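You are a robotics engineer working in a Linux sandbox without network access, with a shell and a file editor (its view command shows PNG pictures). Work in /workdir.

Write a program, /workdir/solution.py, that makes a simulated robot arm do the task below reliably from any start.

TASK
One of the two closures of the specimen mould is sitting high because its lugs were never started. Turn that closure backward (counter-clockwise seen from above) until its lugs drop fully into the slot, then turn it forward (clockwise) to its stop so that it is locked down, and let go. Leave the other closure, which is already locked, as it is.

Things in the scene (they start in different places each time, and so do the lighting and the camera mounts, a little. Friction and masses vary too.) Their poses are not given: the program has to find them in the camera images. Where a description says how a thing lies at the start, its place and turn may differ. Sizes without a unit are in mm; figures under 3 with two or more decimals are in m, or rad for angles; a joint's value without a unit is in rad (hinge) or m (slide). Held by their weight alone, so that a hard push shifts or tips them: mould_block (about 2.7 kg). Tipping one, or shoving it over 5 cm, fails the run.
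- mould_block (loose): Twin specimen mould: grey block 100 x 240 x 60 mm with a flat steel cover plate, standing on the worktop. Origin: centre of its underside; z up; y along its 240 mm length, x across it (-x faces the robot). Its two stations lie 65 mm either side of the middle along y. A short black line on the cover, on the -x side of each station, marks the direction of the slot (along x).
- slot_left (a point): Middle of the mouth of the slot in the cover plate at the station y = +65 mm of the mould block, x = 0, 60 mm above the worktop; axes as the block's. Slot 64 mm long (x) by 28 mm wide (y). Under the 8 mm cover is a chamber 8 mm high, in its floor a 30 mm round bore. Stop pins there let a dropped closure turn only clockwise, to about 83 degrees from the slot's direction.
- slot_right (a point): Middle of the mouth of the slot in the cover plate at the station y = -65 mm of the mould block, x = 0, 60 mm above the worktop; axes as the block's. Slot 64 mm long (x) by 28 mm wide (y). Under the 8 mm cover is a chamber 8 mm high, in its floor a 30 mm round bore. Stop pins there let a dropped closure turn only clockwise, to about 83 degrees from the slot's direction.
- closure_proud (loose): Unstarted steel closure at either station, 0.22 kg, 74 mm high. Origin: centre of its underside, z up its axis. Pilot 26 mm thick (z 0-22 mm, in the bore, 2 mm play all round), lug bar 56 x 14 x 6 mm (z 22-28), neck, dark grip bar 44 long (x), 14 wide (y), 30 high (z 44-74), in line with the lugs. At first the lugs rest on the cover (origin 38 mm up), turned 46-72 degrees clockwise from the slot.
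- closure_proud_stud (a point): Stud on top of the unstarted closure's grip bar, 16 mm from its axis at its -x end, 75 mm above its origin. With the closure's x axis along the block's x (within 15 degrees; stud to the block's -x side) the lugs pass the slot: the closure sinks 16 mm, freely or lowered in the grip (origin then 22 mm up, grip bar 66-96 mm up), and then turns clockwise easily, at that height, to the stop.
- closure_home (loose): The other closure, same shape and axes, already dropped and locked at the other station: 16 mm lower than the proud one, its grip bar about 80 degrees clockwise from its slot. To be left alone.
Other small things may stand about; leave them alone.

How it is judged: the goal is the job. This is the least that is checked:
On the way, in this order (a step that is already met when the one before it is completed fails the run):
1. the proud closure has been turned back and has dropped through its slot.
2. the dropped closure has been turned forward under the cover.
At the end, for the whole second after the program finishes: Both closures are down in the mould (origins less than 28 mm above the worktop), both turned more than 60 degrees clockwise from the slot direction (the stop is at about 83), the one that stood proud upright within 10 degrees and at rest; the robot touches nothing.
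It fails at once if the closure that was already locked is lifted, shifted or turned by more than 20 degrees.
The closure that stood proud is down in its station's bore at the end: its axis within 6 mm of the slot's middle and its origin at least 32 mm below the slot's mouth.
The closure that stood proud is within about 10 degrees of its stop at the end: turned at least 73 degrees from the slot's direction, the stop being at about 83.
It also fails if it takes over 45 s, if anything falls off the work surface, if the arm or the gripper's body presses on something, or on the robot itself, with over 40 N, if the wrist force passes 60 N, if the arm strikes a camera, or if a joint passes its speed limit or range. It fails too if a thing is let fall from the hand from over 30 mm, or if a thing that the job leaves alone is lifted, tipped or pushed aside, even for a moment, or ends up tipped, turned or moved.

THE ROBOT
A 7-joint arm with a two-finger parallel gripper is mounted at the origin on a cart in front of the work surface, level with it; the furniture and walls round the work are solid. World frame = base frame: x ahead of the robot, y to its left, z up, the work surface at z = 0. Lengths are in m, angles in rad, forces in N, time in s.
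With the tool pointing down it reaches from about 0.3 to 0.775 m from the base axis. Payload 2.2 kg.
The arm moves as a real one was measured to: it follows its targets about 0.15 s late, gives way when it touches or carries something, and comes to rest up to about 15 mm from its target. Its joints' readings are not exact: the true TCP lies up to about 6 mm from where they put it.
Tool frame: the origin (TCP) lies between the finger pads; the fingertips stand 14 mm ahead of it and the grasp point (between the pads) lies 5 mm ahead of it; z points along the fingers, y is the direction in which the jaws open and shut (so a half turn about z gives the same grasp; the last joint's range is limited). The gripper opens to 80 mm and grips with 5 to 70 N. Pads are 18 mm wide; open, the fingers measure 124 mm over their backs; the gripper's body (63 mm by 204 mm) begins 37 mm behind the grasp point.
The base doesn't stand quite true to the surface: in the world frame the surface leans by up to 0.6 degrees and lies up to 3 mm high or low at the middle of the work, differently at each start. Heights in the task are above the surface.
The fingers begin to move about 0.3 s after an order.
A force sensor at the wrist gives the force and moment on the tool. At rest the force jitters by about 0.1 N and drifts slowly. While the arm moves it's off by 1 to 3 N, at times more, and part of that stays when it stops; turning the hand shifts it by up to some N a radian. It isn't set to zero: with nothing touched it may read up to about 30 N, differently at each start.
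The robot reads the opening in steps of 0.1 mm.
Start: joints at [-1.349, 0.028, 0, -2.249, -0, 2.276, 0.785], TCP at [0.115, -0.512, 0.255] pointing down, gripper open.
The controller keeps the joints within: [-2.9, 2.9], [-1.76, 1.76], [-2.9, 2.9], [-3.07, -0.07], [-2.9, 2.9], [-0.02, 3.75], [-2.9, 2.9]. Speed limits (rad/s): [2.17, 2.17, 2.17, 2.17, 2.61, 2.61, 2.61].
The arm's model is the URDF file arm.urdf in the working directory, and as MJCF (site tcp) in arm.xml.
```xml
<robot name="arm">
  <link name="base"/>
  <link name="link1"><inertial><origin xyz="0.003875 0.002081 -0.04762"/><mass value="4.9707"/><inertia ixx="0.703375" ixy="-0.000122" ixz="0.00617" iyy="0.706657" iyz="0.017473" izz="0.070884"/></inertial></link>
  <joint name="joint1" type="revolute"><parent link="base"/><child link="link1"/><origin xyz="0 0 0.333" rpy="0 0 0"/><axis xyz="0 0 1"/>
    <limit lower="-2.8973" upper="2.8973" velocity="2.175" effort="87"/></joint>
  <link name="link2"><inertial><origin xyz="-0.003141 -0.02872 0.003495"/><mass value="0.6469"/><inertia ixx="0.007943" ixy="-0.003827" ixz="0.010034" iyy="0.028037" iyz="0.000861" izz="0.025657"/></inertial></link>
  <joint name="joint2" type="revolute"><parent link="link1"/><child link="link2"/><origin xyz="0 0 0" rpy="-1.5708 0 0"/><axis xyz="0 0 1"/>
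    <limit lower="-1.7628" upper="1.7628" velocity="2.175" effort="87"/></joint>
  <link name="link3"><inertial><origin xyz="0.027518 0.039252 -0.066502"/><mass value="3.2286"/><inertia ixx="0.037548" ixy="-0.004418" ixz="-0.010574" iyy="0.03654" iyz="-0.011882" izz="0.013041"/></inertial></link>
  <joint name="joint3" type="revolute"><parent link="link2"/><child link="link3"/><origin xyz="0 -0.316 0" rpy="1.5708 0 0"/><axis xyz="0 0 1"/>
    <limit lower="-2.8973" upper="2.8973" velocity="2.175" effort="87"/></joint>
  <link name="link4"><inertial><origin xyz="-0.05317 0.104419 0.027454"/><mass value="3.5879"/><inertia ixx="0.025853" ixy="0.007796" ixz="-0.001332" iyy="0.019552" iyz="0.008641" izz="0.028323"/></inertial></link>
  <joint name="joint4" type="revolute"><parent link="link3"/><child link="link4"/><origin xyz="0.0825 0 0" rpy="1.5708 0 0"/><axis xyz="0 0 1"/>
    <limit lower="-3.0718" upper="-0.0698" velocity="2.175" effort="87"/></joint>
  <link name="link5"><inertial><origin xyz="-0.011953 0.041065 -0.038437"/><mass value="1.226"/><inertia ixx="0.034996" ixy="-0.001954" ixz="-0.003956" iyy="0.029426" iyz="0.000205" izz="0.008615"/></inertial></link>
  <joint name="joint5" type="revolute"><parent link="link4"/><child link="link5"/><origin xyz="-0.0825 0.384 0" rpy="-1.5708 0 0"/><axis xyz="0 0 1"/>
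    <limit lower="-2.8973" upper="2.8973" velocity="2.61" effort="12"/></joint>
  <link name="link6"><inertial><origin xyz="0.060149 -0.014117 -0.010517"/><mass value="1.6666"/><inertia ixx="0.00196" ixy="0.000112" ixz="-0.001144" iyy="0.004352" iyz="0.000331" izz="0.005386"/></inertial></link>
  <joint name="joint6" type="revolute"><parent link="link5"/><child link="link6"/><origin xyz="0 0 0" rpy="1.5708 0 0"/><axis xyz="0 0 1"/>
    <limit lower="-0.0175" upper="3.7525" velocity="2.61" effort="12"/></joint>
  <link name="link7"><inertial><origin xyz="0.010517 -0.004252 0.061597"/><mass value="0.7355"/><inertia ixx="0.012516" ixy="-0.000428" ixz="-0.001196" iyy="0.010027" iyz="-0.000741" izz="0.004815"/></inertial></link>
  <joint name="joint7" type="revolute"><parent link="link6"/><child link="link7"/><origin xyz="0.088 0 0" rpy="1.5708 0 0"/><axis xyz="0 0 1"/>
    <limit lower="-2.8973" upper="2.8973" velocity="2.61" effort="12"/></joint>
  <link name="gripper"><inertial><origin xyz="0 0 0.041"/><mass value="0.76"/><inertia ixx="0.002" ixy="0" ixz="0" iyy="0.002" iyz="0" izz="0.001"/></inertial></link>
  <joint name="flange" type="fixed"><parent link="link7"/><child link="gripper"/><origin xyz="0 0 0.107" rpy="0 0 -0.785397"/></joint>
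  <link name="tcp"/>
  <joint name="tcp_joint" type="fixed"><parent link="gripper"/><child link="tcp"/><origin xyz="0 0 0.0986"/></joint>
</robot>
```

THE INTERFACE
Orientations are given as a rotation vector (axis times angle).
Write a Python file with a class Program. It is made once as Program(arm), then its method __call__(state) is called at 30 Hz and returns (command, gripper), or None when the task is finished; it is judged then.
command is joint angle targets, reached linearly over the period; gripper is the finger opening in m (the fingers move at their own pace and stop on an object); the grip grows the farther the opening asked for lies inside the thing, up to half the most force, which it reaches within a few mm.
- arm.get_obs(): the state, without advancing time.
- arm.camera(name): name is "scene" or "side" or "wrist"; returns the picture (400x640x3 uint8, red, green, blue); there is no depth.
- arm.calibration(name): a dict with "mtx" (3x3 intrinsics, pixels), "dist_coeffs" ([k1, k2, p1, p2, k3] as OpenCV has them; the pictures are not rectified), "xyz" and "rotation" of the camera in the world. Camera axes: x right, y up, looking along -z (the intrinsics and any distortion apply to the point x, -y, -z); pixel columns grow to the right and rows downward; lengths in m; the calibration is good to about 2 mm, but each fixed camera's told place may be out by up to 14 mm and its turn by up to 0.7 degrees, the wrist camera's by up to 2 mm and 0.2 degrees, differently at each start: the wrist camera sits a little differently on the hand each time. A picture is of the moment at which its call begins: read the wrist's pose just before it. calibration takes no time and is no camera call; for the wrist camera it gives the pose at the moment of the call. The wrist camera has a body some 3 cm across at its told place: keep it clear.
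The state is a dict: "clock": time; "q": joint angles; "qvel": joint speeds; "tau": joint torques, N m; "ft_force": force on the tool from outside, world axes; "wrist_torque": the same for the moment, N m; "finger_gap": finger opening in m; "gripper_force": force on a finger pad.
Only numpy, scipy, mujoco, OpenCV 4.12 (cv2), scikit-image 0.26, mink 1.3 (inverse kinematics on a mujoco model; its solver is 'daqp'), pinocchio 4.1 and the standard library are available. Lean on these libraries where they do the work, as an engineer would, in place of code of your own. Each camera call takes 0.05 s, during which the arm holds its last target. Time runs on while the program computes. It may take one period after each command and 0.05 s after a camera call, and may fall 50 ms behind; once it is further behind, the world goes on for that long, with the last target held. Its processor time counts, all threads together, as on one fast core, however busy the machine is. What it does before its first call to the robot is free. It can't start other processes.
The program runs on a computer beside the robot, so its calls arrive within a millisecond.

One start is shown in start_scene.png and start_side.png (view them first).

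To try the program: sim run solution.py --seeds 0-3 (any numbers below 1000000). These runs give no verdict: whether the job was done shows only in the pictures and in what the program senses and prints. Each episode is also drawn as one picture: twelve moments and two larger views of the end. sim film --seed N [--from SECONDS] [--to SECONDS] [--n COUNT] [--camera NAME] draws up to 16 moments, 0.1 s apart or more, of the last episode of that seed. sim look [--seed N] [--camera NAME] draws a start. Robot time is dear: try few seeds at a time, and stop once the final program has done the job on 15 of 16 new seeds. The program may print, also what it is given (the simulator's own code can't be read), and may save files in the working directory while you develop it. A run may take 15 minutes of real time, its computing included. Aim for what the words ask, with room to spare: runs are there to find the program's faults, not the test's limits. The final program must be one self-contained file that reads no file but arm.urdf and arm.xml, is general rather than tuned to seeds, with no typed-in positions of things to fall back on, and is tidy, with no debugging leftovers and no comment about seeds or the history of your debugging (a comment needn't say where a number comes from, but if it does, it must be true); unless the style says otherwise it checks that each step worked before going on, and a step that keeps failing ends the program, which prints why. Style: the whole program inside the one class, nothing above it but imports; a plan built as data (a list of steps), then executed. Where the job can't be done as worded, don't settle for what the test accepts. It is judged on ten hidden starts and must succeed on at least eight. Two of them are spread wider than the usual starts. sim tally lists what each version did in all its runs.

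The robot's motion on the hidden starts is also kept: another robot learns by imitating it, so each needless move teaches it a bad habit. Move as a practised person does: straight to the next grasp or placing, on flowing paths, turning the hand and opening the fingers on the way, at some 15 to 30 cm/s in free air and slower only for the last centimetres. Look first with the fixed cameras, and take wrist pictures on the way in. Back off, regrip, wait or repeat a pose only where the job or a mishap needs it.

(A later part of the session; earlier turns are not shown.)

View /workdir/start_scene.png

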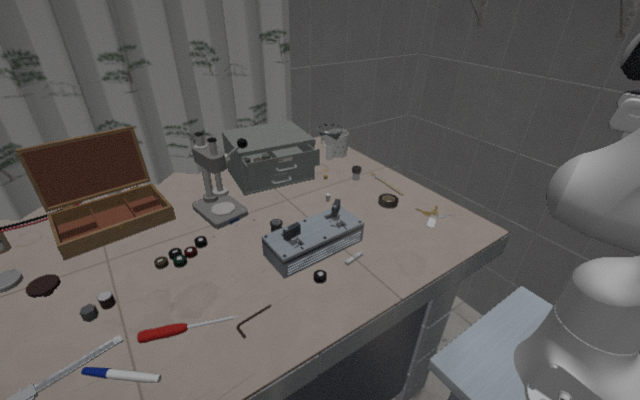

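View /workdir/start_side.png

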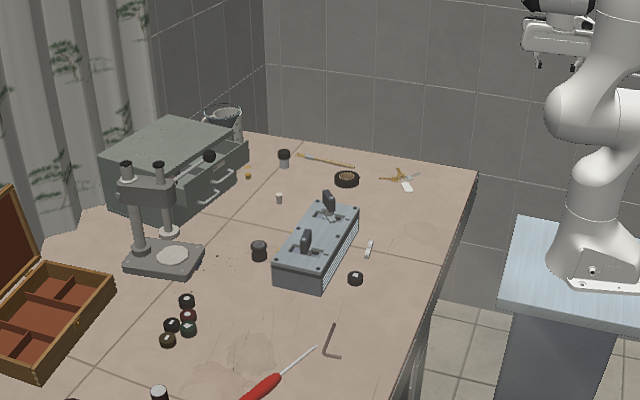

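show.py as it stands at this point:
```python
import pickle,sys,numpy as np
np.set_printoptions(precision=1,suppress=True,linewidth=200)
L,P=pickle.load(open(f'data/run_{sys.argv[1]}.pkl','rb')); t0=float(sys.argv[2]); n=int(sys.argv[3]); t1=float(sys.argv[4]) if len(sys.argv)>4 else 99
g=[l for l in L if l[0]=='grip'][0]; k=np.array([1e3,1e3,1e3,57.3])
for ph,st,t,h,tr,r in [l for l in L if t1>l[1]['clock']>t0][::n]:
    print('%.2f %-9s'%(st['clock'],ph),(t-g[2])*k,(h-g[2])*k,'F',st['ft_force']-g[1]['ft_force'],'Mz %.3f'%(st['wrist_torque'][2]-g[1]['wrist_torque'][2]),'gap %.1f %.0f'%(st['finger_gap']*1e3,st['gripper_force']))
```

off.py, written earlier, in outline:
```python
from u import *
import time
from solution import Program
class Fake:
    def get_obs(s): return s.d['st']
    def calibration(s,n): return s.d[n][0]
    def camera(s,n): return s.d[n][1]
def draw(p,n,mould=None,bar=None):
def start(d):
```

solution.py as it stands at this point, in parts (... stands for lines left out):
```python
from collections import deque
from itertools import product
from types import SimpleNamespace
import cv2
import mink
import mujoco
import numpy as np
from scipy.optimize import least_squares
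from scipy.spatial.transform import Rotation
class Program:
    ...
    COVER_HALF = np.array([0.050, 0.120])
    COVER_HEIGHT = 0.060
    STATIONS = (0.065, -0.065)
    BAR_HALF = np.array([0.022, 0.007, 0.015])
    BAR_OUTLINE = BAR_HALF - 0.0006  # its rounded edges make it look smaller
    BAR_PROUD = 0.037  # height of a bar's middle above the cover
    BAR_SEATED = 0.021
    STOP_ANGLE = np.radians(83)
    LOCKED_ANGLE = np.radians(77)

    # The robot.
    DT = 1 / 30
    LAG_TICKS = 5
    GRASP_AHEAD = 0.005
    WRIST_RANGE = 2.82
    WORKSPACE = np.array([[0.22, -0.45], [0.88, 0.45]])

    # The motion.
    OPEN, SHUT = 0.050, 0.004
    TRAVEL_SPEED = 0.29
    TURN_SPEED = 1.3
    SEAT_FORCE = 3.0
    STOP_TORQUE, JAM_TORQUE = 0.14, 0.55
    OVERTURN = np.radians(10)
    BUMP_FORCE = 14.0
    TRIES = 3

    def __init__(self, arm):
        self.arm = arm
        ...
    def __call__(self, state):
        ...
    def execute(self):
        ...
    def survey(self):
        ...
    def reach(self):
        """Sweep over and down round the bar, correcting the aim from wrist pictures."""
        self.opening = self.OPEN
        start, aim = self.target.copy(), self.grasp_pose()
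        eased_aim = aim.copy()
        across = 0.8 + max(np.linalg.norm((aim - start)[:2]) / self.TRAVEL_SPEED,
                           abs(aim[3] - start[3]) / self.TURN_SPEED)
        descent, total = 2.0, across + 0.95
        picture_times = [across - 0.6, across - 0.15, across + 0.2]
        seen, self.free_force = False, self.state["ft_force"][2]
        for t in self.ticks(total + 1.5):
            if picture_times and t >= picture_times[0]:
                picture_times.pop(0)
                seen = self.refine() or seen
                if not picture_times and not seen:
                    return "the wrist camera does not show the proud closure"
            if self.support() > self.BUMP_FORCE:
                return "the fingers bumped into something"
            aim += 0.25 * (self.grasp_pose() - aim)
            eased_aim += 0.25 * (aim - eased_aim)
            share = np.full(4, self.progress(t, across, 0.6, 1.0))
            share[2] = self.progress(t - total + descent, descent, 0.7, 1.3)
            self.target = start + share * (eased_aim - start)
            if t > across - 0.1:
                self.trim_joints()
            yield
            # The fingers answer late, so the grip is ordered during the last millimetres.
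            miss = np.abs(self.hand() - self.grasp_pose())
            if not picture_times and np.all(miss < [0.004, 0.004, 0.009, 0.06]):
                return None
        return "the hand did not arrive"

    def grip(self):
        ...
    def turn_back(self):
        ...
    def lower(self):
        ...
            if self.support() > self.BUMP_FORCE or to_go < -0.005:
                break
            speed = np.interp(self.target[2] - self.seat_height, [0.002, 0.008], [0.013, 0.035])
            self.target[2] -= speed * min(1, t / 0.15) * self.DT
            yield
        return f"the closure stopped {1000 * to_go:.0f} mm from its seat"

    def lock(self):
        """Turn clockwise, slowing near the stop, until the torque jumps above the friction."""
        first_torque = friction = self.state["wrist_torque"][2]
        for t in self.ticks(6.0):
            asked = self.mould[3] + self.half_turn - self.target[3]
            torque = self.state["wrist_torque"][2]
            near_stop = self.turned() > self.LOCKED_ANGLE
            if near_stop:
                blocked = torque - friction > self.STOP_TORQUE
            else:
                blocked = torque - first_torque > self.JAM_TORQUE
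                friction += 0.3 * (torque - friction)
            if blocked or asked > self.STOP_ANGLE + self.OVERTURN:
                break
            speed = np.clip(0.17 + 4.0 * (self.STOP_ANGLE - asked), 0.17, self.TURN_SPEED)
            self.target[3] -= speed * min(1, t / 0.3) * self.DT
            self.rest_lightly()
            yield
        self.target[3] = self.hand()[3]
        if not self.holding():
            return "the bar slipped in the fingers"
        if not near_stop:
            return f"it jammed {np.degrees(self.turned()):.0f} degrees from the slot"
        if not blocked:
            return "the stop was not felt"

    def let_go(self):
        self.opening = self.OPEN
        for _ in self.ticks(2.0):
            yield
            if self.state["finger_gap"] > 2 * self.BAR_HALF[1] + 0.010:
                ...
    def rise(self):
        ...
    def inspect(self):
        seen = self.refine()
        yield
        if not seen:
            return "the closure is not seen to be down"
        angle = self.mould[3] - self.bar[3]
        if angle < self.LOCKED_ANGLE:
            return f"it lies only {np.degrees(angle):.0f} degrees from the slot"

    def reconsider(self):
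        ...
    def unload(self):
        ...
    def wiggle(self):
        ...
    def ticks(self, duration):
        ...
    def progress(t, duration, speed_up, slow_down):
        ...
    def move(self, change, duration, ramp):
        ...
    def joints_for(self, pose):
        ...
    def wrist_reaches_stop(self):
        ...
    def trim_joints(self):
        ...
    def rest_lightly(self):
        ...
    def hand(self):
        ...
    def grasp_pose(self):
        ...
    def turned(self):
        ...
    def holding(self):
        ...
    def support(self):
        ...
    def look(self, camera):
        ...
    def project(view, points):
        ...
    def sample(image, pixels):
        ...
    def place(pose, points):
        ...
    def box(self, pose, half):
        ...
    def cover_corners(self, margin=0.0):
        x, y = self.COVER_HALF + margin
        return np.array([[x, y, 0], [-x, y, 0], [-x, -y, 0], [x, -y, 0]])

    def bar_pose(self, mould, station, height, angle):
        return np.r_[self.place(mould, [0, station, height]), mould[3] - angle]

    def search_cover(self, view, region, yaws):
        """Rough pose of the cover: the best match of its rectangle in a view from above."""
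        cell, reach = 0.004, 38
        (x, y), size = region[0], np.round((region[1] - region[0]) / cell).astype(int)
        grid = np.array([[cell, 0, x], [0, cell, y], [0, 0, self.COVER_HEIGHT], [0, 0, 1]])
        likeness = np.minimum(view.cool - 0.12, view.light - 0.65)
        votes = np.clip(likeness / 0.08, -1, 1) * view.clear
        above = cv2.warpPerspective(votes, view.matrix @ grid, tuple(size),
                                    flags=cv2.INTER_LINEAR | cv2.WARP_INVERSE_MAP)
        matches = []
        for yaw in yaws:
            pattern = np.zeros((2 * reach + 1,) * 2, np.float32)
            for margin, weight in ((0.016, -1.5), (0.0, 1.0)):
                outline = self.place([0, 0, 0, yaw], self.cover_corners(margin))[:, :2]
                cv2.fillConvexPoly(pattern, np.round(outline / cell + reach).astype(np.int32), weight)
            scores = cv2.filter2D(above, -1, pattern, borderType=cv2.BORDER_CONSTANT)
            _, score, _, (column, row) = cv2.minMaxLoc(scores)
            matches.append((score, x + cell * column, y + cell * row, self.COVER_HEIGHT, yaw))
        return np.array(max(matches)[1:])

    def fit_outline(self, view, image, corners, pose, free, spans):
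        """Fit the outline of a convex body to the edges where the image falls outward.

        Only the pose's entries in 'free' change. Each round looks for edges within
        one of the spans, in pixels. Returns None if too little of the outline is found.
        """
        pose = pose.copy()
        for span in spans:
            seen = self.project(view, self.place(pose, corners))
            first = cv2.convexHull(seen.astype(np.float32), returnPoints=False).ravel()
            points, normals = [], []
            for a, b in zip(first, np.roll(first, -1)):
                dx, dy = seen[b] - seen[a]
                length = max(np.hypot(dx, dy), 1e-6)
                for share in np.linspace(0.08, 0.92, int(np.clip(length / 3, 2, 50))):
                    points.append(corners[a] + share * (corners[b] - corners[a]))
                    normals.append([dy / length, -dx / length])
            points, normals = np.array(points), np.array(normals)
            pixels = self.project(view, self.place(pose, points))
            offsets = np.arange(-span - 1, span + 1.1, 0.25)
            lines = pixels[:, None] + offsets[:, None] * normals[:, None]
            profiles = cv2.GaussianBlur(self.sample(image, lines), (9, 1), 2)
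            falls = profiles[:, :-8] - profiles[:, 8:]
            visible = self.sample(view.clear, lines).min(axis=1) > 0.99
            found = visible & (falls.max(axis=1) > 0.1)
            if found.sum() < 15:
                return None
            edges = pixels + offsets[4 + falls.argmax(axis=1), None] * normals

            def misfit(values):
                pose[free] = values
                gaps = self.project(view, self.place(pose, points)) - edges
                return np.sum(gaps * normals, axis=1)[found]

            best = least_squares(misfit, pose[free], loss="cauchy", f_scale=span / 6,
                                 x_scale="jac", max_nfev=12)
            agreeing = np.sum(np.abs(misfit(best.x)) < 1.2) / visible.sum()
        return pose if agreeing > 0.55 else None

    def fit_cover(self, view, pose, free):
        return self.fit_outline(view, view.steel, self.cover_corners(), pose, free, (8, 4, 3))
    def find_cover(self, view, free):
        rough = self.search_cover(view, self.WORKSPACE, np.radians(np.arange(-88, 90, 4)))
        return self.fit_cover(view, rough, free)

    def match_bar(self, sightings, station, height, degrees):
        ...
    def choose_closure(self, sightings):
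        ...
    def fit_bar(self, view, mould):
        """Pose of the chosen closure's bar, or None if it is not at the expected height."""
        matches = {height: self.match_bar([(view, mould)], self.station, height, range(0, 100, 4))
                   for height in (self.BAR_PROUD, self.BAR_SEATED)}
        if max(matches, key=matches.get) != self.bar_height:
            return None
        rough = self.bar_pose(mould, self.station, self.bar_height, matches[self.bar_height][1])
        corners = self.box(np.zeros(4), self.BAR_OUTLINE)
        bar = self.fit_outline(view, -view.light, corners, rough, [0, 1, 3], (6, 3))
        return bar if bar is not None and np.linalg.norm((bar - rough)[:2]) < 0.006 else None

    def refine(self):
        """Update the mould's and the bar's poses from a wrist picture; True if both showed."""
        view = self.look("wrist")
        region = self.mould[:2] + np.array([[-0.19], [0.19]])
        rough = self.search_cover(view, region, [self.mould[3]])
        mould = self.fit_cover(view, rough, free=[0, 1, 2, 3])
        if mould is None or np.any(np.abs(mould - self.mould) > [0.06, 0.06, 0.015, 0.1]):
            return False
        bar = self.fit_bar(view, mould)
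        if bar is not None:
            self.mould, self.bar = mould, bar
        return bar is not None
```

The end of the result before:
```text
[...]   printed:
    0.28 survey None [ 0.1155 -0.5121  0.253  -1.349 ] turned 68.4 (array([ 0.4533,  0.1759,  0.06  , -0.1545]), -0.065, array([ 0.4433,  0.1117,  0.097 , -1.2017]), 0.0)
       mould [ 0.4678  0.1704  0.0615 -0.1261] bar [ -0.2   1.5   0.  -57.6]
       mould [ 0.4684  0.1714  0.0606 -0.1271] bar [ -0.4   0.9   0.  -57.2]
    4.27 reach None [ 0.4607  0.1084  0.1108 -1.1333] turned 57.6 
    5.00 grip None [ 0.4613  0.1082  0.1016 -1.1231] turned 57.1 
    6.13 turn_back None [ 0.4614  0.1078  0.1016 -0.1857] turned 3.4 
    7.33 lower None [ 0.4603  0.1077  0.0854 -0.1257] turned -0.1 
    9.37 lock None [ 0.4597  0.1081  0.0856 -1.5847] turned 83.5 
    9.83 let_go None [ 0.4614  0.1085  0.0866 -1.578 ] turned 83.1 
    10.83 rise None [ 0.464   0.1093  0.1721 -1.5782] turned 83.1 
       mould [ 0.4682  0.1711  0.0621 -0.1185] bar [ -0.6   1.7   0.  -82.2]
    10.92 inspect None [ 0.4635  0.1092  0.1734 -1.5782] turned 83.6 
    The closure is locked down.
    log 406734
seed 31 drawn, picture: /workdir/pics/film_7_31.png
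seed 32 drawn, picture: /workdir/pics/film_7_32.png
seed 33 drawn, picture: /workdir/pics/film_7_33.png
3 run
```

```bash
cd /workdir; python show.py 406734 3.2 3; echo; python show.py 230268 4.8 4 10.2
```

```text
3.23 reach     [-6.2 -4.4 87.1 -1.3] [-30.9 -20.1 116.7  -2.1] F [ 0.3 -0.8  0.2] Mz -0.001 gap 50.0 0
3.33 reach     [-2.7 -1.4 72.5 -0.8] [-21.8 -11.4 102.9  -1.3] F [ 0.3 -0.1  0.1] Mz 0.005 gap 50.0 0
3.48 reach     [-1.2 -0.3 58.4 -0.5] [-12.8  -3.5  77.6  -0.6] F [ 1.4 -1.2 -0.1] Mz -0.001 gap 50.0 0
3.58 reach     [-0.6 -0.1 45.3 -0.3] [-9.6 -2.  63.6 -0.5] F [-0.2  0.6  0.1] Mz -0.000 gap 50.0 0
3.68 reach     [-0.3 -0.1 33.5 -0.2] [-6.4 -1.7 54.1 -0.6] F [ 0.2  0.4 -0.5] Mz 0.000 gap 50.0 0
3.78 reach     [-0.1 -0.  23.4 -0.1] [-3.7 -1.7 45.  -0.7] F [-1.  -0.6  0.2] Mz -0.006 gap 50.0 0
3.93 reach     [-0.1 -0.  15.1 -0. ] [-1.4 -0.9 29.9 -0.6] F [ 0.6  0.1 -0.4] Mz 0.005 gap 50.0 0
4.03 reach     [-0.  -0.   8.6 -0. ] [-0.2 -0.2 21.8 -0.6] F [ 0.7 -0.7 -0.3] Mz -0.003 gap 50.0 0
4.13 reach     [-0.  -0.   3.8 -0. ] [ 0.6  0.3 14.7 -0.5] F [ 0.4 -0.1  0.2] Mz 0.005 gap 50.0 0
4.23 reach     [-0.  -0.   0.7 -0. ] [ 0.9  0.5  8.1 -0.5] F [ 0.  -0.2 -0.8] Mz 0.003 gap 50.0 0
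4.33 grip      [ 0.   0.  -0.9  0. ] [ 0.9  0.5  2.6 -0.5] F [ 0.2 -0.3  0.4] Mz 0.004 gap 50.0 0
4.43 grip      [ 0.   0.  -1.6  0. ] [ 1.   0.5 -1.3 -0.4] F [-0.2 -0.2 -0.4] Mz -0.004 gap 50.0 0
4.53 grip      [ 0.   0.  -1.9  0. ] [ 1.2  0.5 -3.  -0.2] F [-0.1  0.4 -0.1] Mz -0.005 gap 50.0 0
4.63 grip      [ 0.  0. -2.  0.] [ 1.3  0.4 -3.2 -0.1] F [0.  0.1 0.2] Mz -0.003 gap 46.7 0
4.73 grip      [ 0.   0.  -2.1  0. ] [ 1.5  0.5 -3.1  0. ] F [ 0.2  0.1 -0.3] Mz 0.002 gap 37.6 0
4.83 grip      [ 0.   0.  -2.1  0. ] [ 1.5  0.5 -3.1  0.1] F [ 0.1  0.  -0.1] Mz -0.000 gap 27.7 0
4.93 grip      [ 0.   0.  -2.1  0. ] [ 1.5  0.5 -3.1  0.1] F [-0.9 -0.5 -0. ] Mz -0.004 gap 17.7 0
5.03 turn_back [ 0.   0.  -2.1  0.2] [ 1.5  0.3 -3.1  0.1] F [-0.3 -0.1 -0.8] Mz -0.000 gap 13.8 35
5.13 turn_back [ 0.   0.  -2.1  2.2] [ 1.5  0.4 -3.1  0.1] F [-0.2  0.1 -1. ] Mz -0.003 gap 13.8 35
5.23 turn_back [ 0.   0.  -2.1  7.3] [ 1.5  0.4 -3.1  0.6] F [-0.2 -0.2 -1.4] Mz -0.021 gap 13.8 35
5.33 turn_back [ 0.   0.  -2.1 14.5] [ 1.5  0.4 -3.1  2.7] F [ 0.4  0.1 -1.4] Mz -0.033 gap 13.8 35
5.43 turn_back [ 0.   0.  -2.1 21.9] [ 1.5  0.3 -3.1  7.3] F [-0.8 -0.8 -2.6] Mz -0.017 gap 13.8 35
5.53 turn_back [ 0.   0.  -2.1 29.4] [ 1.5  0.2 -3.1 13.6] F [-0.2 -0.  -1.6] Mz -0.004 gap 13.8 35
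5.63 turn_back [ 0.   0.  -2.1 36.8] [ 1.5  0.1 -3.1 20.7] F [-1.4 -0.5 -2.5] Mz 0.001 gap 13.8 35
5.73 turn_back [ 0.   0.  -2.1 44.3] [ 1.6  0.  -3.1 28. ] F [-0.5  0.4 -1.8] Mz 0.005 gap 13.8 35
5.83 turn_back [ 0.   0.  -2.1 51.2] [ 1.6  0.  -3.1 35.4] F [-1.   0.1 -2.2] Mz 0.005 gap 13.8 35
5.93 turn_back [ 0.   0.  -2.1 55.7] [ 1.6 -0.  -3.1 42.7] F [-0.3 -0.6 -2.3] Mz 0.010 gap 13.8 35
6.03 turn_back [ 0.   0.  -2.1 57.1] [ 1.6 -0.  -3.1 49.3] F [-0.9 -0.8 -2.7] Mz 0.026 gap 13.8 35
6.13 lower     [ 0.   0.  -2.4 57.2] [ 1.6 -0.  -3.1 53.8] F [-0.1 -0.9 -2.5] Mz 0.025 gap 13.8 35
6.23 lower     [ 0.   0.  -4.7 57.2] [ 1.6 -0.  -3.1 56. ] F [-0.2 -0.8 -2.8] Mz 0.020 gap 13.8 35
6.33 lower     [ 0.   0.  -8.2 57.2] [ 1.5 -0.  -3.2 56.8] F [-0.6 -0.6 -2.1] Mz 0.002 gap 13.8 35
6.43 lower     [  0.    0.  -11.7  57.2] [ 1.3 -0.1 -4.4 57.1] F [-0.5 -0.3 -2.1] Mz -0.002 gap 13.8 35
6.53 lower     [  0.    0.  -14.6  57.2] [ 1.1 -0.  -7.3 57.2] F [-0.1  0.3 -1.7] Mz 0.000 gap 13.8 35
6.63 lower     [  0.    0.  -16.6  57.2] [  0.6  -0.1 -11.4  57.2] F [ 0.1 -0.5 -2.5] Mz 0.008 gap 13.8 35
6.73 lower     [  0.    0.  -17.9  57.2] [  0.1  -0.3 -15.3  57.2] F [-0.2 -0.8 -2.7] Mz 0.004 gap 13.8 35
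6.83 lower     [  0.    0.  -19.2  57.2] [ -0.2  -0.3 -17.9  57.2] F [-0.2 -0.8 -2.9] Mz 0.001 gap 13.8 35
6.93 lower     [  0.    0.  -20.5  57.2] [ -0.2  -0.3 -19.1  57.2] F [-1.  -1.  -0.3] Mz -0.001 gap 13.8 35
7.03 lower     [  0.    0.  -21.8  57.2] [  0.1  -0.2 -19.2  57.2] F [-0.5 -1.1 -1.1] Mz 0.007 gap 13.8 35
7.13 lower     [  0.    0.  -23.1  57.2] [  0.2  -0.2 -19.2  57.2] F [-0.9 -1.   0.4] Mz 0.001 gap 13.8 35
7.23 lower     [  0.    0.  -24.4  57.2] [  0.3  -0.2 -19.2  57.2] F [-0.9 -1.1  1.8] Mz 0.005 gap 13.8 35
7.33 lock      [  0.    0.  -25.2  56.9] [  0.4  -0.2 -19.2  57.2] F [-1.4 -1.5  3.1] Mz 0.011 gap 13.8 35
7.43 lock      [  0.    0.  -24.8  54.4] [  0.6  -0.1 -19.3  57.2] F [-1.4 -1.4  4. ] Mz 0.005 gap 13.8 35
7.53 lock      [  0.    0.  -24.4  49.4] [  0.7  -0.1 -19.3  57.2] F [-1.3 -0.8  3.6] Mz 0.010 gap 13.8 35
7.63 lock      [  0.    0.  -24.1  42.3] [  0.9  -0.5 -19.2  55.8] F [-0.6 -1.5  3.5] Mz 0.041 gap 13.8 35
7.73 lock      [  0.    0.  -23.8  34.8] [  1.   -0.8 -19.3  51.6] F [-0.6 -0.3  3.5] Mz 0.042 gap 13.8 35
7.83 lock      [  0.    0.  -23.7  27.4] [  1.   -0.8 -19.2  45.5] F [-0.2 -0.5  2.2] Mz 0.026 gap 13.8 35
7.93 lock      [  0.    0.  -23.5  19.9] [  1.   -0.8 -19.2  38.5] F [-0.8 -0.6  3.4] Mz 0.015 gap 13.8 35
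8.03 lock      [  0.    0.  -23.5  12.5] [  1.   -0.8 -19.2  31.2] F [-0.6 -0.2  2.2] Mz 0.012 gap 13.8 35
8.13 lock      [  0.    0.  -23.4   5. ] [  1.   -0.9 -19.2  23.8] F [-0.8 -0.5  1.9] Mz 0.009 gap 13.8 35
8.23 lock      [  0.    0.  -23.3  -2.4] [  1.   -0.8 -19.2  16.4] F [-0.6 -0.1  2.2] Mz 0.017 gap 13.8 35
8.33 lock      [  0.    0.  -23.1  -9.9] [  1.   -0.8 -19.2   8.9] F [-0.3  0.3  3.7] Mz 0.014 gap 13.8 35
8.43 lock      [  0.    0.  -22.8 -16.3] [  1.   -0.8 -19.3   1.5] F [0.6 0.9 3.8] Mz 0.016 gap 13.8 35
8.53 lock      [  0.    0.  -22.5 -20.5] [  1.   -0.8 -19.2  -5.8] F [-1.5  2.4  3.5] Mz 0.011 gap 13.8 35
8.63 lock      [  0.    0.  -21.7 -23.2] [  0.9  -0.5 -19.2 -12. ] F [-1.7  0.5  4.9] Mz 0.014 gap 13.8 35
8.73 lock      [  0.    0.  -20.9 -25. ] [  0.9  -0.3 -19.2 -16.5] F [-2.9  0.1  6.4] Mz 0.021 gap 13.8 35
8.83 lock      [  0.    0.  -19.5 -26.1] [  0.9  -0.3 -19.2 -19.6] F [-8.2  0.6 10.2] Mz 0.191 gap 13.8 35
8.93 lock      [  0.    0.  -18.2 -27.1] [  0.3  -0.1 -19.2 -21.5] F [-7.3  0.9  8. ] Mz 0.187 gap 13.8 35
9.03 lock      [  0.    0.  -17.1 -28.1] [ -0.1   0.  -19.1 -22.9] F [-6.8  0.5  5.7] Mz 0.169 gap 13.8 35
9.13 lock      [  0.    0.  -16.4 -29.1] [ -0.1   0.2 -19.1 -24. ] F [-6.1  1.   5.3] Mz 0.153 gap 13.8 35
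9.23 lock      [  0.    0.  -15.9 -30. ] [ -0.1   0.2 -19.1 -25.1] F [-6.3  1.5  4. ] Mz 0.149 gap 13.8 35
9.33 lock      [  0.    0.  -15.6 -31. ] [ -0.1   0.3 -19.1 -26.1] F [-5.8  1.1  3.4] Mz 0.207 gap 13.8 35
9.43 let_go    [  0.    0.  -15.6 -26.4] [ -0.1   0.3 -19.1 -26.8] F [-5.5  0.8  3.6] Mz 0.413 gap 13.8 35
9.53 let_go    [  0.    0.  -15.6 -26.4] [ -0.1   0.4 -19.1 -26.3] F [-5.4 -0.1  3.2] Mz 0.249 gap 13.8 35
9.63 let_go    [  0.    0.  -15.6 -26.4] [ -0.2   0.4 -19.1 -26. ] F [-4.9  0.3  3. ] Mz 0.162 gap 13.8 35
9.73 let_go    [  0.    0.  -15.6 -26.4] [  0.3   0.4 -18.8 -26. ] F [-0.2  0.1 -0.9] Mz -0.006 gap 17.2 0
9.83 rise      [  0.    0.  -15.5 -26.4] [  1.6   0.7 -18.  -26. ] F [ 0.1  0.4 -0.3] Mz -0.010 gap 26.2 0
9.93 rise      [  0.    0.  -14.2 -26.4] [  2.    0.7 -17.8 -26. ] F [ 0.2  0.4 -0.1] Mz -0.001 gap 36.2 0
10.03 rise      [  0.    0.   -8.9 -26.4] [  2.    0.8 -17.8 -26. ] F [ 0.2  0.4 -0.3] Mz -0.003 gap 46.0 0
10.13 rise      [  0.    0.    1.7 -26.4] [  2.1   0.8 -17.7 -26. ] F [-0.   0.5 -0.7] Mz -0.007 gap 49.5 0
10.23 rise      [  0.    0.   16.7 -26.4] [  3.1   1.  -15.3 -26. ] F [ 0.6  0.7 -2.1] Mz -0.008 gap 50.0 0
10.33 rise      [  0.    0.   33.8 -26.4] [  4.5   1.4  -7.3 -26. ] F [-0.2  0.9 -3.1] Mz -0.009 gap 50.0 0
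10.43 rise      [  0.    0.   49.8 -26.4] [  6.2   1.8   7.6 -26. ] F [-0.7  1.2 -2.3] Mz -0.007 gap 50.0 0
10.53 rise      [  0.    0.   61.8 -26.4] [  7.1   2.1  26.8 -26. ] F [ 0.2  0.1 -0.5] Mz 0.000 gap 50.0 0
10.63 rise      [  0.    0.   68.5 -26.4] [  6.5   2.   45.7 -26. ] F [ 0.4 -0.4  0.2] Mz -0.002 gap 50.0 0
10.73 rise      [  0.    0.   70.7 -26.4] [  5.3   1.7  60.  -26. ] F [1.7 0.4 0.3] Mz -0.004 gap 50.0 0
10.83 inspect   [  0.    0.   70.9 -26.4] [  4.2   1.5  67.4 -26. ] F [0.4 0.6 0.6] Mz -0.009 gap 50.0 0

4.83 grip      [-0.   0.  -1.9  0.1] [ 1.2  0.1 -2.3  0.5] F [0.3 0.5 0.3] Mz -0.013 gap 27.7 0
4.97 grip      [-0.   0.  -1.9  0.1] [ 1.2  0.1 -2.3  0.5] F [0.  0.2 0.4] Mz 0.003 gap 14.3 0
5.10 turn_back [-0.   0.  -1.9  1.2] [ 1.3  0.1 -2.3  0.5] F [ 0.5  0.4 -0.6] Mz -0.007 gap 13.8 35
5.23 turn_back [-0.   0.  -1.9  7.3] [ 1.3  0.  -2.3  0.7] F [ 0.2  0.6 -0.7] Mz -0.040 gap 13.8 35
5.37 turn_back [-0.   0.  -1.9 17. ] [ 1.3  0.  -2.3  3.9] F [ 0.2 -0.1 -1.8] Mz -0.049 gap 13.8 35
5.50 turn_back [-0.   0.  -1.9 27. ] [ 1.3  0.  -2.3 11.3] F [-0.1  1.8 -1.4] Mz -0.038 gap 13.8 35
5.63 turn_back [-0.   0.  -1.9 36.9] [ 1.3  0.  -2.4 20.5] F [ 1.7 -0.2 -0.8] Mz -0.044 gap 13.8 35
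5.77 turn_back [-0.   0.  -1.9 46.6] [ 1.3 -0.  -2.4 30.3] F [ 1.4 -0.1 -0.9] Mz -0.067 gap 13.8 35
5.90 turn_back [-0.   0.  -1.9 52.6] [ 1.2 -0.  -2.6 40.1] F [ 1.   1.3 -2.9] Mz -0.085 gap 13.8 35
6.03 turn_back [-0.   0.  -1.9 53.8] [ 0.9 -0.1 -3.3 48.1] F [ 1.2  2.2 -3.2] Mz -0.091 gap 13.8 35
6.17 lower     [-0.   0.  -3.5 53.8] [ 0.8 -0.1 -3.6 52.1] F [ 1.6  1.  -2. ] Mz -0.106 gap 13.8 35
6.30 lower     [-0.   0.  -8.  53.8] [ 0.7 -0.1 -3.8 53.3] F [ 1.8  1.5 -2.1] Mz -0.119 gap 13.8 35
6.43 lower     [ -0.    0.  -12.5  53.8] [ 0.4 -0.1 -6.3 53.6] F [ 1.7  1.6 -2.4] Mz -0.131 gap 13.8 35
6.57 lower     [ -0.    0.  -15.5  53.8] [ -0.1  -0.2 -11.6  53.7] F [ 1.5  1.4 -2.2] Mz -0.130 gap 13.8 35
6.70 lower     [ -0.    0.  -17.4  53.8] [ -0.4  -0.2 -16.5  53.7] F [ 1.3  1.5 -2.5] Mz -0.134 gap 13.8 35
6.83 lower     [ -0.    0.  -19.1  53.8] [  0.   -0.2 -18.2  53.7] F [ 2.4  1.6 -2.2] Mz -0.129 gap 13.8 35
6.97 lower     [ -0.    0.  -20.8  53.8] [  0.1  -0.2 -18.4  53.7] F [ 1.4  1.5 -0.2] Mz -0.130 gap 13.8 35
7.10 lower     [ -0.    0.  -22.6  53.8] [  0.3  -0.1 -18.4  53.7] F [1.1 1.6 1.3] Mz -0.124 gap 13.8 35
7.23 lower     [ -0.    0.  -24.3  53.8] [  0.6  -0.1 -18.5  53.7] F [0.8 1.3 2.9] Mz -0.131 gap 13.8 35
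7.37 lock      [ -0.    0.  -23.8  51. ] [  0.7  -0.1 -18.5  53.7] F [0.4 1.3 4.4] Mz -0.128 gap 13.8 35
7.50 lock      [ -0.    0.  -23.3  43.9] [  0.8  -0.1 -18.5  53.5] F [0.7 1.6 3.2] Mz -0.085 gap 13.8 35
7.63 lock      [ -0.    0.  -23.2  33.9] [  1.1  -0.3 -18.5  49.8] F [1.9 0.9 2.8] Mz -0.073 gap 13.8 35
7.77 lock      [ -0.    0.  -22.9  24. ] [  1.1  -0.3 -18.5  41.9] F [2.4 0.6 3.6] Mz -0.074 gap 13.8 35
7.90 lock      [ -0.    0.  -22.4  14.1] [  1.2  -0.3 -18.5  32.6] F [1.7 1.5 3.8] Mz -0.066 gap 13.8 35
8.03 lock      [ -0.    0.  -22.1   4.1] [  1.2  -0.4 -18.5  22.8] F [1.  1.3 3.5] Mz -0.033 gap 13.8 35
8.17 lock      [ -0.    0.  -21.7  -5.8] [  1.2  -0.4 -18.5  12.9] F [0.9 0.5 3.8] Mz -0.010 gap 13.8 35
8.30 lock      [ -0.    0.  -21.4 -15.7] [  1.2  -0.3 -18.4   2.9] F [0.2 0.3 3.1] Mz 0.002 gap 13.8 35
8.43 lock      [ -0.    0.  -21.  -22.6] [  1.2  -0.3 -18.4  -7. ] F [-0.3  1.9  3.4] Mz 0.019 gap 13.8 35
8.57 lock      [ -0.    0.  -20.6 -26.6] [  1.3  -0.3 -18.4 -15.5] F [-1.   0.5  3.4] Mz 0.011 gap 13.8 35
8.70 lock      [ -0.    0.  -20.2 -28.8] [  1.3  -0.3 -18.4 -21.3] F [-0.8  0.9  3.6] Mz 0.026 gap 13.8 35
8.83 lock      [ -0.    0.  -19.7 -30.1] [  1.3  -0.4 -18.4 -24.7] F [-0.8  0.3  4.1] Mz 0.026 gap 13.8 35
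8.97 lock      [ -0.    0.  -18.7 -31.4] [  1.3  -0.3 -18.4 -26.7] F [-5.8  1.5  7.8] Mz 0.157 gap 13.8 35
9.10 lock      [ -0.    0.  -17.3 -32.7] [  1.3  -0.3 -18.4 -28.1] F [-5.3  1.7  6.8] Mz 0.138 gap 13.8 35
9.23 lock      [ -0.    0.  -16.3 -34. ] [  1.3  -0.3 -18.3 -29.4] F [-5.3  1.7  6.1] Mz 0.135 gap 13.8 35
9.37 let_go    [ -0.    0.  -16.1 -30.1] [  1.3  -0.2 -18.3 -30.6] F [-2.6  1.   3.1] Mz 0.330 gap 13.8 35
9.50 let_go    [ -0.    0.  -16.1 -30.1] [  1.3  -0.2 -18.3 -30.2] F [-2.1  0.6  2. ] Mz 0.163 gap 13.8 35
9.63 let_go    [ -0.    0.  -16.1 -30.1] [  1.4  -0.2 -18.3 -30. ] F [-0.3  0.6 -0.3] Mz 0.020 gap 15.0 0
9.77 rise      [ -0.    0.  -16.  -30.1] [  1.6  -0.2 -18.1 -30. ] F [-0.5  0.7  0.2] Mz 0.017 gap 26.2 0
9.90 rise      [ -0.    0.  -13.4 -30.1] [  1.7  -0.2 -18.1 -30. ] F [-0.5  0.9  0.3] Mz 0.017 gap 39.5 0
10.03 rise      [ -0.    0.   -2.8 -30.1] [  1.7  -0.2 -18.1 -30. ] F [-0.4  0.5  0.2] Mz 0.011 gap 49.0 0
10.17 rise      [ -0.    0.   16.5 -30.1] [  2.8  -0.  -15.6 -30. ] F [-0.2  1.5 -0.6] Mz 0.020 gap 50.0 0
```

```bash
cd /workdir; python - <<'E'
s=open('solution.py').read()
def rep(a,b):
    global s
    assert s.count(a)==1,(s.count(a),a); s=s.replace(a,b)
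def between(a,b,new):
    global s
    i=s.index(a); j=s.index(b,i); s=s[:i]+new+s[j:]
rep("view.cool - 0.12","view.cool - 0.09"); rep("likeness / 0.08","likeness / 0.06")
rep("SEAT_FORCE = 3.0","SEAT_FORCE = 0.5"); rep("0.14, 0.55","0.18, 0.55")
rep("    LOCKED_ANGLE =","    PIN_ANGLE = np.radians(72)  # an off-centre closure may meet one stop pin from here on\n    LOCKED_ANGLE =")
rep("    STOP_ANGLE =","    LUG_REACH = 0.028\n    STOP_ANGLE =")
between("    def lock(self)","        self.target[3] = self.hand()[3]",'''    def lock(self):
        """Turn clockwise, slowing near the stop, until both lugs are felt against their pins.

        One lug alone on its pin pushes sideways; the hand yields to that, which centres it.
        """
        first_torque = friction = self.state["wrist_torque"][2]
        free_push = self.state["ft_force"][:2].copy()
        for t in self.ticks(6.0):
            asked, turned = self.mould[3] + self.half_turn - self.target[3], self.turned()
            torque, push = self.state["wrist_torque"][2], self.state["ft_force"][:2] - free_push
            blocked = torque - first_torque > self.JAM_TORQUE
            if turned < self.PIN_ANGLE:
                friction += 0.3 * (torque - friction)
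                free_push += 0.3 * push
            else:
                across = np.array([-np.sin(self.target[3]), np.cos(self.target[3])])
                push = push @ across
                self.target[:2] += 0.006 * (push - np.clip(push, -1.5, 1.5)) * across * self.DT
                blocked |= torque - friction - abs(push) * self.LUG_REACH > self.STOP_TORQUE
            if blocked or asked > self.STOP_ANGLE + self.OVERTURN:
                break
            speed = np.clip(0.15 + 3.5 * (self.STOP_ANGLE - asked), 0.15, self.TURN_SPEED)
            self.target[3] -= speed * min(1, t / 0.3) * self.DT
            self.rest_lightly()
            yield
''')
rep('''        if not near_stop:
            return f"it jammed {np.degrees(self.turned()):.0f}''','''        if turned < self.LOCKED_ANGLE:
            return f"it jammed {np.degrees(turned):.0f}''')
rep("0.18, 0.55","0.12, 0.6")
open('solution.py','w').write(s)
E
cat > replay.py <<'E'
import sys
s=open('solution.py').read()
s=s.replace("        return pose if agreeing","        print('  fit',pose,'%.2f'%agreeing,found.sum(),visible.sum())\n        return pose if agreeing")
s=s.replace("        if max(matches, key","        print('  sc',[int(v[0]) for v in matches.values()])\n        if max(matches, key")
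s=s.replace("        mould = self.fit_cover(view, rough, free=[0, 1, 2, 3])","        print('  rough',rough);mould = self.fit_cover(view, rough, free=[0, 1, 2, 3])")
open('dbg.py','w').write(s)
import off,dbg; off.Program=dbg.Program
from off import *
I=[]
for k in sys.argv[1:]:
    L,P=pickle.load(open(f'data/run_{k}.pkl','rb')); d={n:(c,im) for n,st,c,im in P[:2]}; d['st']=P[0][1]; p=start(d)
    for i,(n,st,c,im) in enumerate(P[2:]):
        if i==len(P)-3: p.bar_height=p.BAR_SEATED
        d['st']=st; d[n]=(c,im); print(k,i,p.refine()); I.append(draw(p,n)[:,130:510])
sheet(I,4)
E
python replay.py 406734 230268; sim tally
```

View /workdir/m.png

```text
  fit [ 0.4544  0.1633  0.06   -0.1555] 0.89 76 82
  fit [ 0.4522  0.1886  0.06   -0.1536] 0.90 89 90
  rough [ 0.4713  0.1739  0.06   -0.1545]
  fit [ 0.4678  0.1704  0.0615 -0.1261] 1.00 96 96
  sc [1032, 577]
  fit [ 0.4595  0.1074  0.0985 -1.1316] 0.98 45 46
406734 0 True
  rough [ 0.4698  0.1724  0.06   -0.1261]
  fit [ 0.4684  0.1714  0.0606 -0.1271] 0.98 131 131
  sc [1458, 1066]
  fit [ 0.4598  0.1078  0.0976 -1.1246] 0.98 58 59
406734 1 True
  rough [ 0.4664  0.1654  0.06   -0.1271]
  fit [ 0.4586  0.1015  0.0612 -0.1265] 0.47 69 146
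406734 2 False
  rough [ 0.4664  0.1694  0.06   -0.1271]
  fit [ 0.4682  0.1711  0.0621 -0.1185] 1.00 103 103
  sc [878, 1325]
  fit [ 0.4599  0.1083  0.0831 -1.5524] 0.72 60 61
406734 3 True
  fit [ 0.5159 -0.0115  0.06   -0.0972] 0.74 65 68
  fit [ 0.5206  0.0017  0.06   -0.108 ] 0.92 69 72
  rough [ 0.5243 -0.0069  0.06   -0.1026]
  fit [ 0.5243 -0.0095  0.0658 -0.0851] 0.88 162 163
  sc [952, 691]
  fit [ 0.529   0.0561  0.1028 -1.0884] 0.53 44 47
230268 0 False
  rough [ 0.5243 -0.0069  0.06   -0.1026]
  fit [ 0.5242 -0.0096  0.0638 -0.0864] 0.97 125 125
  sc [1516, 1227]
  fit [ 0.529   0.0558  0.1008 -1.0317] 0.92 59 62
230268 1 True
  rough [ 0.5222 -0.0076  0.06   -0.0864]
  fit [ 0.5238 -0.0091  0.0644 -0.0861] 0.92 121 125
  sc [2438, 1921]
  fit [ 0.5283  0.0562  0.1014 -1.0241] 0.89 72 80
230268 2 True
  rough [ 0.5258 -0.0071  0.06   -0.0861]
  fit [ 0.5246 -0.0104  0.0662 -0.0933] 1.00 116 116
  sc [781, 1307]
  fit [ 0.5298  0.0556  0.0872 -1.529 ] 0.85 55 61
230268 3 True
version 1, probe0.py: 2 runs, on seeds 0-1; peak wrist force 0 N, highest fall 0 mm, largest shift of a thing to be left alone 0 mm
version 2, probe1.py: 1 runs, on seeds 0; peak wrist force 3 N, highest fall 0 mm, largest shift of a thing to be left alone 0 mm
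version 3, dev.py: 1 runs, on seeds 0; peak wrist force 6 N, highest fall 0 mm, largest shift of a thing to be left alone 0 mm
version 4, dev.py: 3 runs, on seeds 31-33; peak wrist force 13 N, highest fall 0 mm, largest shift of a thing to be left alone 1 mm
The program as it stands hasn't run.
```

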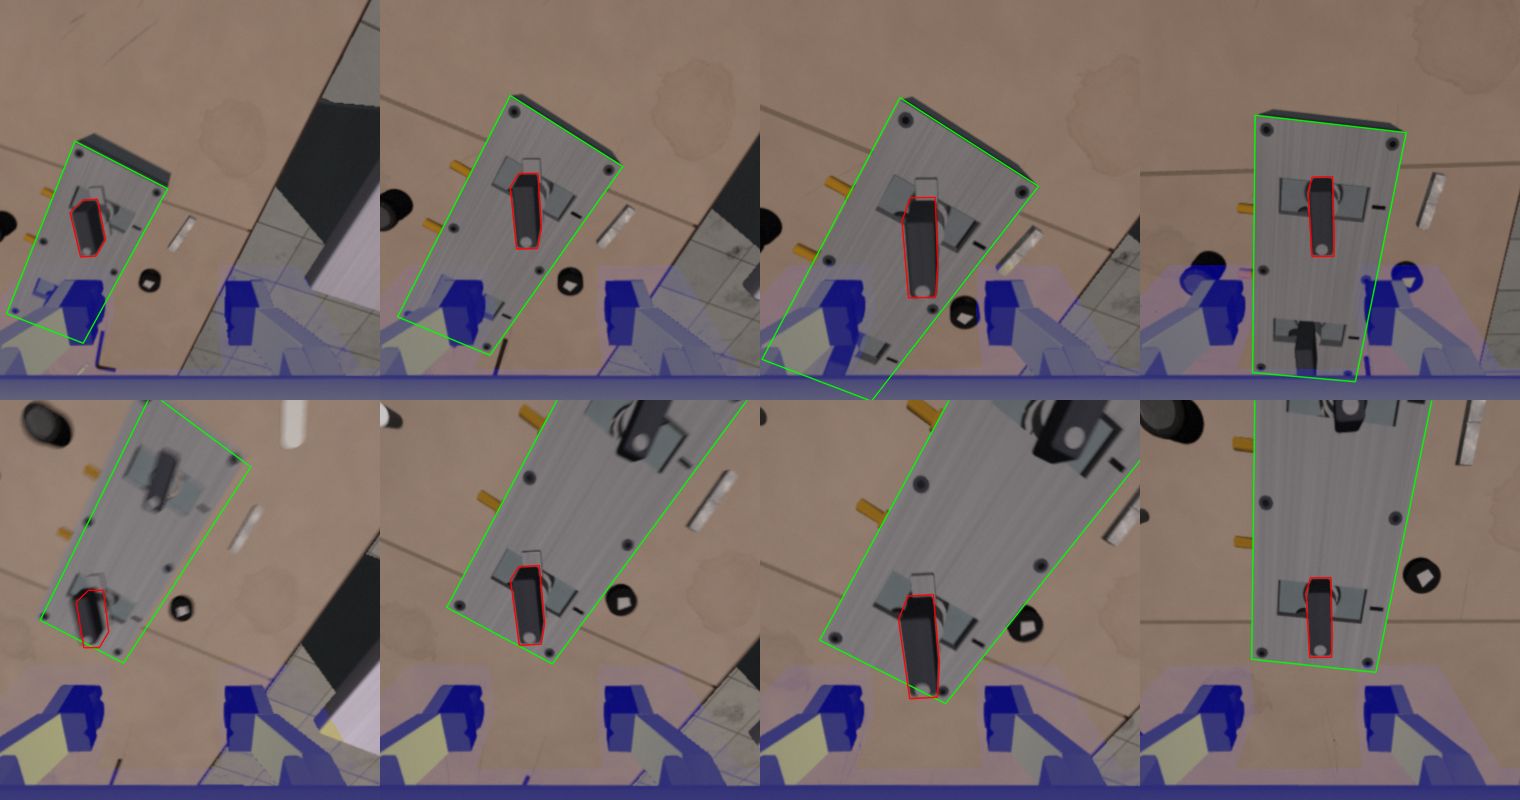

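```bash
cd /workdir; python - <<'E'
s=open('solution.py').read()
def rep(a,b):
    global s
    assert s.count(a)==1,(s.count(a),a); s=s.replace(a,b)
s=s[:s.index("    def refine(self)")]+'''    def refine(self, close):
        """Update the mould's and the bar's poses from a wrist picture; True if both showed.

        'close' says that the present estimate is good enough to try without a search.
        """
        view = self.look("wrist")
        region = self.mould[:2] + np.array([[-0.19], [0.19]])
        guesses = [self.mould] if close else []
        for guess in guesses + [self.search_cover(view, region, [self.mould[3]], 0.002)]:
            mould = self.fit_cover(view, guess, free=[0, 1, 2, 3])
            if mould is None or np.any(np.abs(mould - self.mould) > [0.06, 0.06, 0.015, 0.1]):
                continue
            bar = self.fit_bar(view, mould)
            if bar is not None:
                self.mould, self.bar = mould, bar
                return True
            if not close:
                angle = self.mould[3] - self.bar[3]
                self.mould = mould
                self.bar = self.bar_pose(mould, self.station, self.bar_height, angle)
        return False
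'''
rep("self.refine() or seen","self.refine(close=seen) or seen"); rep("seen = self.refine()","seen = self.refine(close=True)")
rep("region, yaws):","region, yaws, cell):"); rep("cell, reach = 0.004, 38","reach = round(0.152 / cell)")
rep("np.arange(-88, 90, 4)))","np.arange(-88, 90, 4)), 0.004)")
rep("""        pose = pose.copy()
""","""        pose, guess = pose.copy(), pose[free]
""")
rep("return np.sum(gaps * normals, axis=1)[found]","return np.sum(gaps * normals, axis=1)[found]")
rep('''            best = least_squares(misfit, pose[free], loss="cauchy", f_scale=span / 6,
                                 x_scale="jac", max_nfev=12)''','''            # A weak pull toward the guess holds any direction that the edges leave open.
            best = least_squares(lambda values: np.r_[misfit(values), 20 * (values - guess)],
                                 pose[free], loss="cauchy", f_scale=span / 6, x_scale="jac",
                                 max_nfev=12)''')
open('solution.py','w').write(s)
E
sed -i 's/p.refine()/p.refine(i>0)/' replay.py; python replay.py 406734 230268 480414 290083| grep -B3 -E "True|False" | grep -v -e sc -e '^--'; cat solution.py tail.txt > dev.py; sim run dev.py --seeds 32-35
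```

```text
  fit [ 0.4678  0.1704  0.0616 -0.1263] 1.00 96 96
  fit [ 0.4595  0.1074  0.0986 -1.1337] 0.98 45 46
406734 0 True
  fit [ 0.4684  0.1714  0.0606 -0.1273] 0.98 131 131
  fit [ 0.4598  0.1079  0.0976 -1.1224] 0.98 58 59
406734 1 True
  fit [ 0.4676  0.172   0.061  -0.1269] 0.98 116 116
  fit [ 0.4589  0.1083  0.098  -1.1079] 0.81 74 78
406734 2 True
  fit [ 0.4682  0.1711  0.0621 -0.1186] 1.00 103 103
  fit [ 0.4599  0.1083  0.0831 -1.5527] 0.74 60 61
406734 3 True
  fit [ 0.5243 -0.0095  0.0658 -0.0851] 0.88 162 163
  fit [ 0.529   0.0561  0.1028 -1.0843] 0.53 44 47
230268 0 False
  fit [ 0.5242 -0.0097  0.0638 -0.0862] 0.97 125 125
  fit [ 0.529   0.0558  0.1008 -1.0313] 0.92 59 62
230268 1 True
  fit [ 0.5238 -0.0091  0.0644 -0.0862] 0.92 120 124
  fit [ 0.5283  0.0561  0.1014 -1.0235] 0.90 72 80
230268 2 True
  fit [ 0.5246 -0.0104  0.0662 -0.0932] 1.00 116 116
  fit [ 0.5298  0.0556  0.0872 -1.5275] 0.85 55 61
230268 3 True
  fit [0.6165 0.0705 0.065  0.0071] 1.00 106 106
  fit [ 0.6158  0.0057  0.102  -1.1655] 1.00 47 47
480414 0 True
  fit [0.6179 0.0713 0.0642 0.0037] 0.93 138 138
  fit [ 0.617   0.0071  0.1012 -1.1525] 0.85 60 62
480414 1 True
  fit [0.6176 0.0724 0.0645 0.0046] 1.00 110 110
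  fit [ 0.6167  0.008   0.1015 -1.147 ] 0.87 74 79
480414 2 True
  fit [0.6176 0.072  0.065  0.0063] 1.00 105 105
  fit [ 0.6171  0.0073  0.086  -1.4338] 0.97 61 61
480414 3 True
  fit [ 0.5812  0.102   0.0665 -0.2664] 1.00 119 119
  fit [ 0.5634  0.0397  0.1035 -1.1897] 1.00 48 48
290083 0 True
  fit [ 0.582   0.1024  0.066  -0.2665] 1.00 131 131
  fit [ 0.5642  0.0402  0.103  -1.1849] 0.92 60 61
290083 1 True
  fit [ 0.582   0.1029  0.0669 -0.2652] 1.00 104 104
  fit [ 0.5634  0.0403  0.1039 -1.1651] 0.84 79 82
290083 2 True
  fit [ 0.5829  0.1028  0.0661 -0.2647] 1.00 95 95
  fit [ 0.5649  0.0387  0.0871 -1.6985] 0.90 57 60
290083 3 True
seed 32: ran (11.75 s, 0.15 s of it while the program computed)
  peaks (forces smoothed over 0.04 s; joint_speed as a share of its limit): {'wrist_N': 7.75, 'joint_speed': 0.5}
  printed:
    0.28 survey None [ 0.1155 -0.5121  0.2529 -1.3491] turned 71.4 (array([ 0.5182, -0.0049,  0.06  , -0.1028]), 0.065, array([ 0.5249,  0.0597,  0.097 , -1.0976]), 0.0)
       mould [ 0.5243 -0.0095  0.0658 -0.0857] bar None
       mould [ 0.5242 -0.0099  0.0638 -0.0861] bar [ -0.8   0.7   0.  -54.2]
       mould [ 0.5235 -0.0091  0.0642 -0.0864] bar [ -1.1   0.5   0.  -53.4]
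    4.27 reach None [ 0.5293  0.0564  0.1141 -1.0378] turned 54.5 
    5.00 grip None [ 0.5293  0.056   0.1059 -1.0127] turned 53.1 
    6.10 turn_back None [ 0.5287  0.0559  0.1043 -0.1369] turned 2.9 
    6.77 lower None [ 0.5274  0.0558  0.0899 -0.0861] turned -0.0 
    8.90 lock None [ 0.5288  0.0559  0.0898 -1.5455] turned 83.6 
    9.37 let_go None [ 0.5287  0.0561  0.0897 -1.5411] turned 83.3 
    10.37 rise None [ 0.5298  0.0563  0.1762 -1.5412] turned 83.4 
       mould [ 0.5242 -0.0104  0.0662 -0.0874] bar [ -0.8   1.4   0.  -82.2]
    10.45 inspect None [ 0.5293  0.0562  0.1771 -1.5413] turned 83.3 
    The closure is locked down.
    log 230268
seed 33: ran (11.88 s, 0.15 s of it while the program computed)
  peaks (forces smoothed over 0.04 s; joint_speed as a share of its limit): {'wrist_N': 12.69, 'joint_speed': 0.5}
  printed:
    0.28 survey None [ 0.1155 -0.5121  0.253  -1.349 ] turned 68.4 (array([ 0.4533,  0.1759,  0.06  , -0.1545]), -0.065, array([ 0.4433,  0.1117,  0.097 , -1.2017]), 0.0)
       mould [ 0.4678  0.1704  0.0615 -0.1267] bar [ -0.2   1.5   0.  -57.8]
       mould [ 0.4685  0.1714  0.0606 -0.1272] bar [ -0.4   0.9   0.  -57.1]
       mould [ 0.4676  0.172   0.061  -0.1265] bar [ -0.5   0.9   0.  -56.2]
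    4.27 reach None [ 0.46    0.109   0.111  -1.1254] turned 57.2 
    5.00 grip None [ 0.4603  0.1086  0.1021 -1.1039] turned 56.0 
    6.13 turn_back None [ 0.4603  0.1085  0.1021 -0.1782] turned 3.0 
    6.93 lower None [ 0.4586  0.1081  0.086  -0.1252] turned -0.1 
    9.03 lock None [ 0.4582  0.1079  0.0861 -1.582 ] turned 83.4 
    9.50 let_go None [ 0.4574  0.1086  0.0857 -1.578 ] turned 83.2 
    10.50 rise None [ 0.4579  0.1092  0.1727 -1.5775] turned 83.1 
       mould [ 0.4675  0.1714  0.0621 -0.1257] bar [ -0.2   0.8   0.  -81.4]
    10.58 inspect None [ 0.4567  0.1089  0.1738 -1.5774] turned 83.2 
    The closure is locked down.
    log 406734
seed 34: ran (11.73 s, 0.13 s of it while the program computed)
  peaks (forces smoothed over 0.04 s; joint_speed as a share of its limit): {'wrist_N': 2.86, 'joint_speed': 0.5}
  printed:
    0.27 survey None [ 0.1155 -0.5121  0.253  -1.349 ] turned 82.5 (array([0.5015, 0.0281, 0.06  , 0.0901]), 0.065, array([ 0.4957,  0.0928,  0.097 , -0.8001]), 0.0)
       mould [0.5047 0.0255 0.0605 0.1151] bar [ -0.5   0.8   0.  -48.4]
       mould [0.5057 0.0265 0.0613 0.1142] bar [ -0.6   0.8   0.  -48.1]
       mould [0.5055 0.0275 0.0615 0.1134] bar [ -1.    0.7   0.  -47.4]
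    4.28 reach None [ 0.4984  0.0929  0.1115 -0.715 ] turned 47.5 
    5.02 grip None [ 0.4986  0.0929  0.1028 -0.7117] turned 47.3 
    6.02 turn_back None [0.4984 0.0926 0.1023 0.0507] turned 3.6 
    6.75 lower None [0.4968 0.0923 0.0868 0.1121] turned 0.1 
    8.88 lock None [ 0.4982  0.092   0.0869 -1.3479] turned 83.7 
    9.35 let_go None [ 0.4976  0.092   0.0857 -1.3435] turned 83.5 
    10.35 rise None [ 0.5021  0.0929  0.1736 -1.3437] turned 83.5 
       mould [0.5071 0.0271 0.0612 0.1161] bar [ -0.6   0.5   0.  -82. ]
    10.43 inspect None [ 0.5015  0.0929  0.1747 -1.3437] turned 83.6 
    The closure is locked down.
    log 83422
seed 35: ran (12.02 s, 0.26 s of it while the program computed)
  peaks (forces smoothed over 0.04 s; joint_speed as a share of its limit): {'wrist_N': 5.15, 'joint_speed': 0.5}
  printed:
    0.39 survey None [ 0.1155 -0.5121  0.253  -1.349 ] turned 92.6 (array([0.4247, 0.1433, 0.06  , 0.2669]), 0.065, array([ 0.4076,  0.206 ,  0.097 , -0.6232]), 0.0)
       mould [0.4326 0.1452 0.0629 0.2927] bar [ -0.8   0.2   0.  -48.1]
       mould [0.4331 0.1464 0.0629 0.2937] bar [ -0.8   0.    0.  -47.9]
       mould [0.4325 0.1473 0.063  0.2946] bar [ -1.1  -0.4   0.  -47.3]
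    4.61 reach None [ 0.414   0.2097  0.1132 -0.5324] turned 47.4 
    5.34 grip None [ 0.4137  0.2097  0.1044 -0.5296] turned 47.2 
    6.34 turn_back None [0.4138 0.2093 0.1043 0.2328] turned 3.5 
    7.11 lower None [0.4124 0.2086 0.0884 0.2933] turned 0.1 
    9.18 lock None [ 0.4144  0.209   0.0885 -1.1582] turned 83.2 
    9.64 let_go None [ 0.4141  0.2088  0.0876 -1.1555] turned 83.1 
    10.64 rise None [ 0.4188  0.2113  0.1749 -1.1556] turned 83.1 
       mould [0.4342 0.1474 0.0628 0.2944] bar [ -0.4  -1.4   0.  -81.7]
    10.72 inspect None [ 0.4182  0.2111  0.1764 -1.1556] turned 83.1 
    The closure is locked down.
    log 387898
seed 32 drawn, picture: /workdir/pics/film_11_32.png
seed 33 drawn, picture: /workdir/pics/film_11_33.png
seed 34 drawn, picture: /workdir/pics/film_11_34.png
seed 35 drawn, picture: /workdir/pics/film_11_35.png
4 run
```

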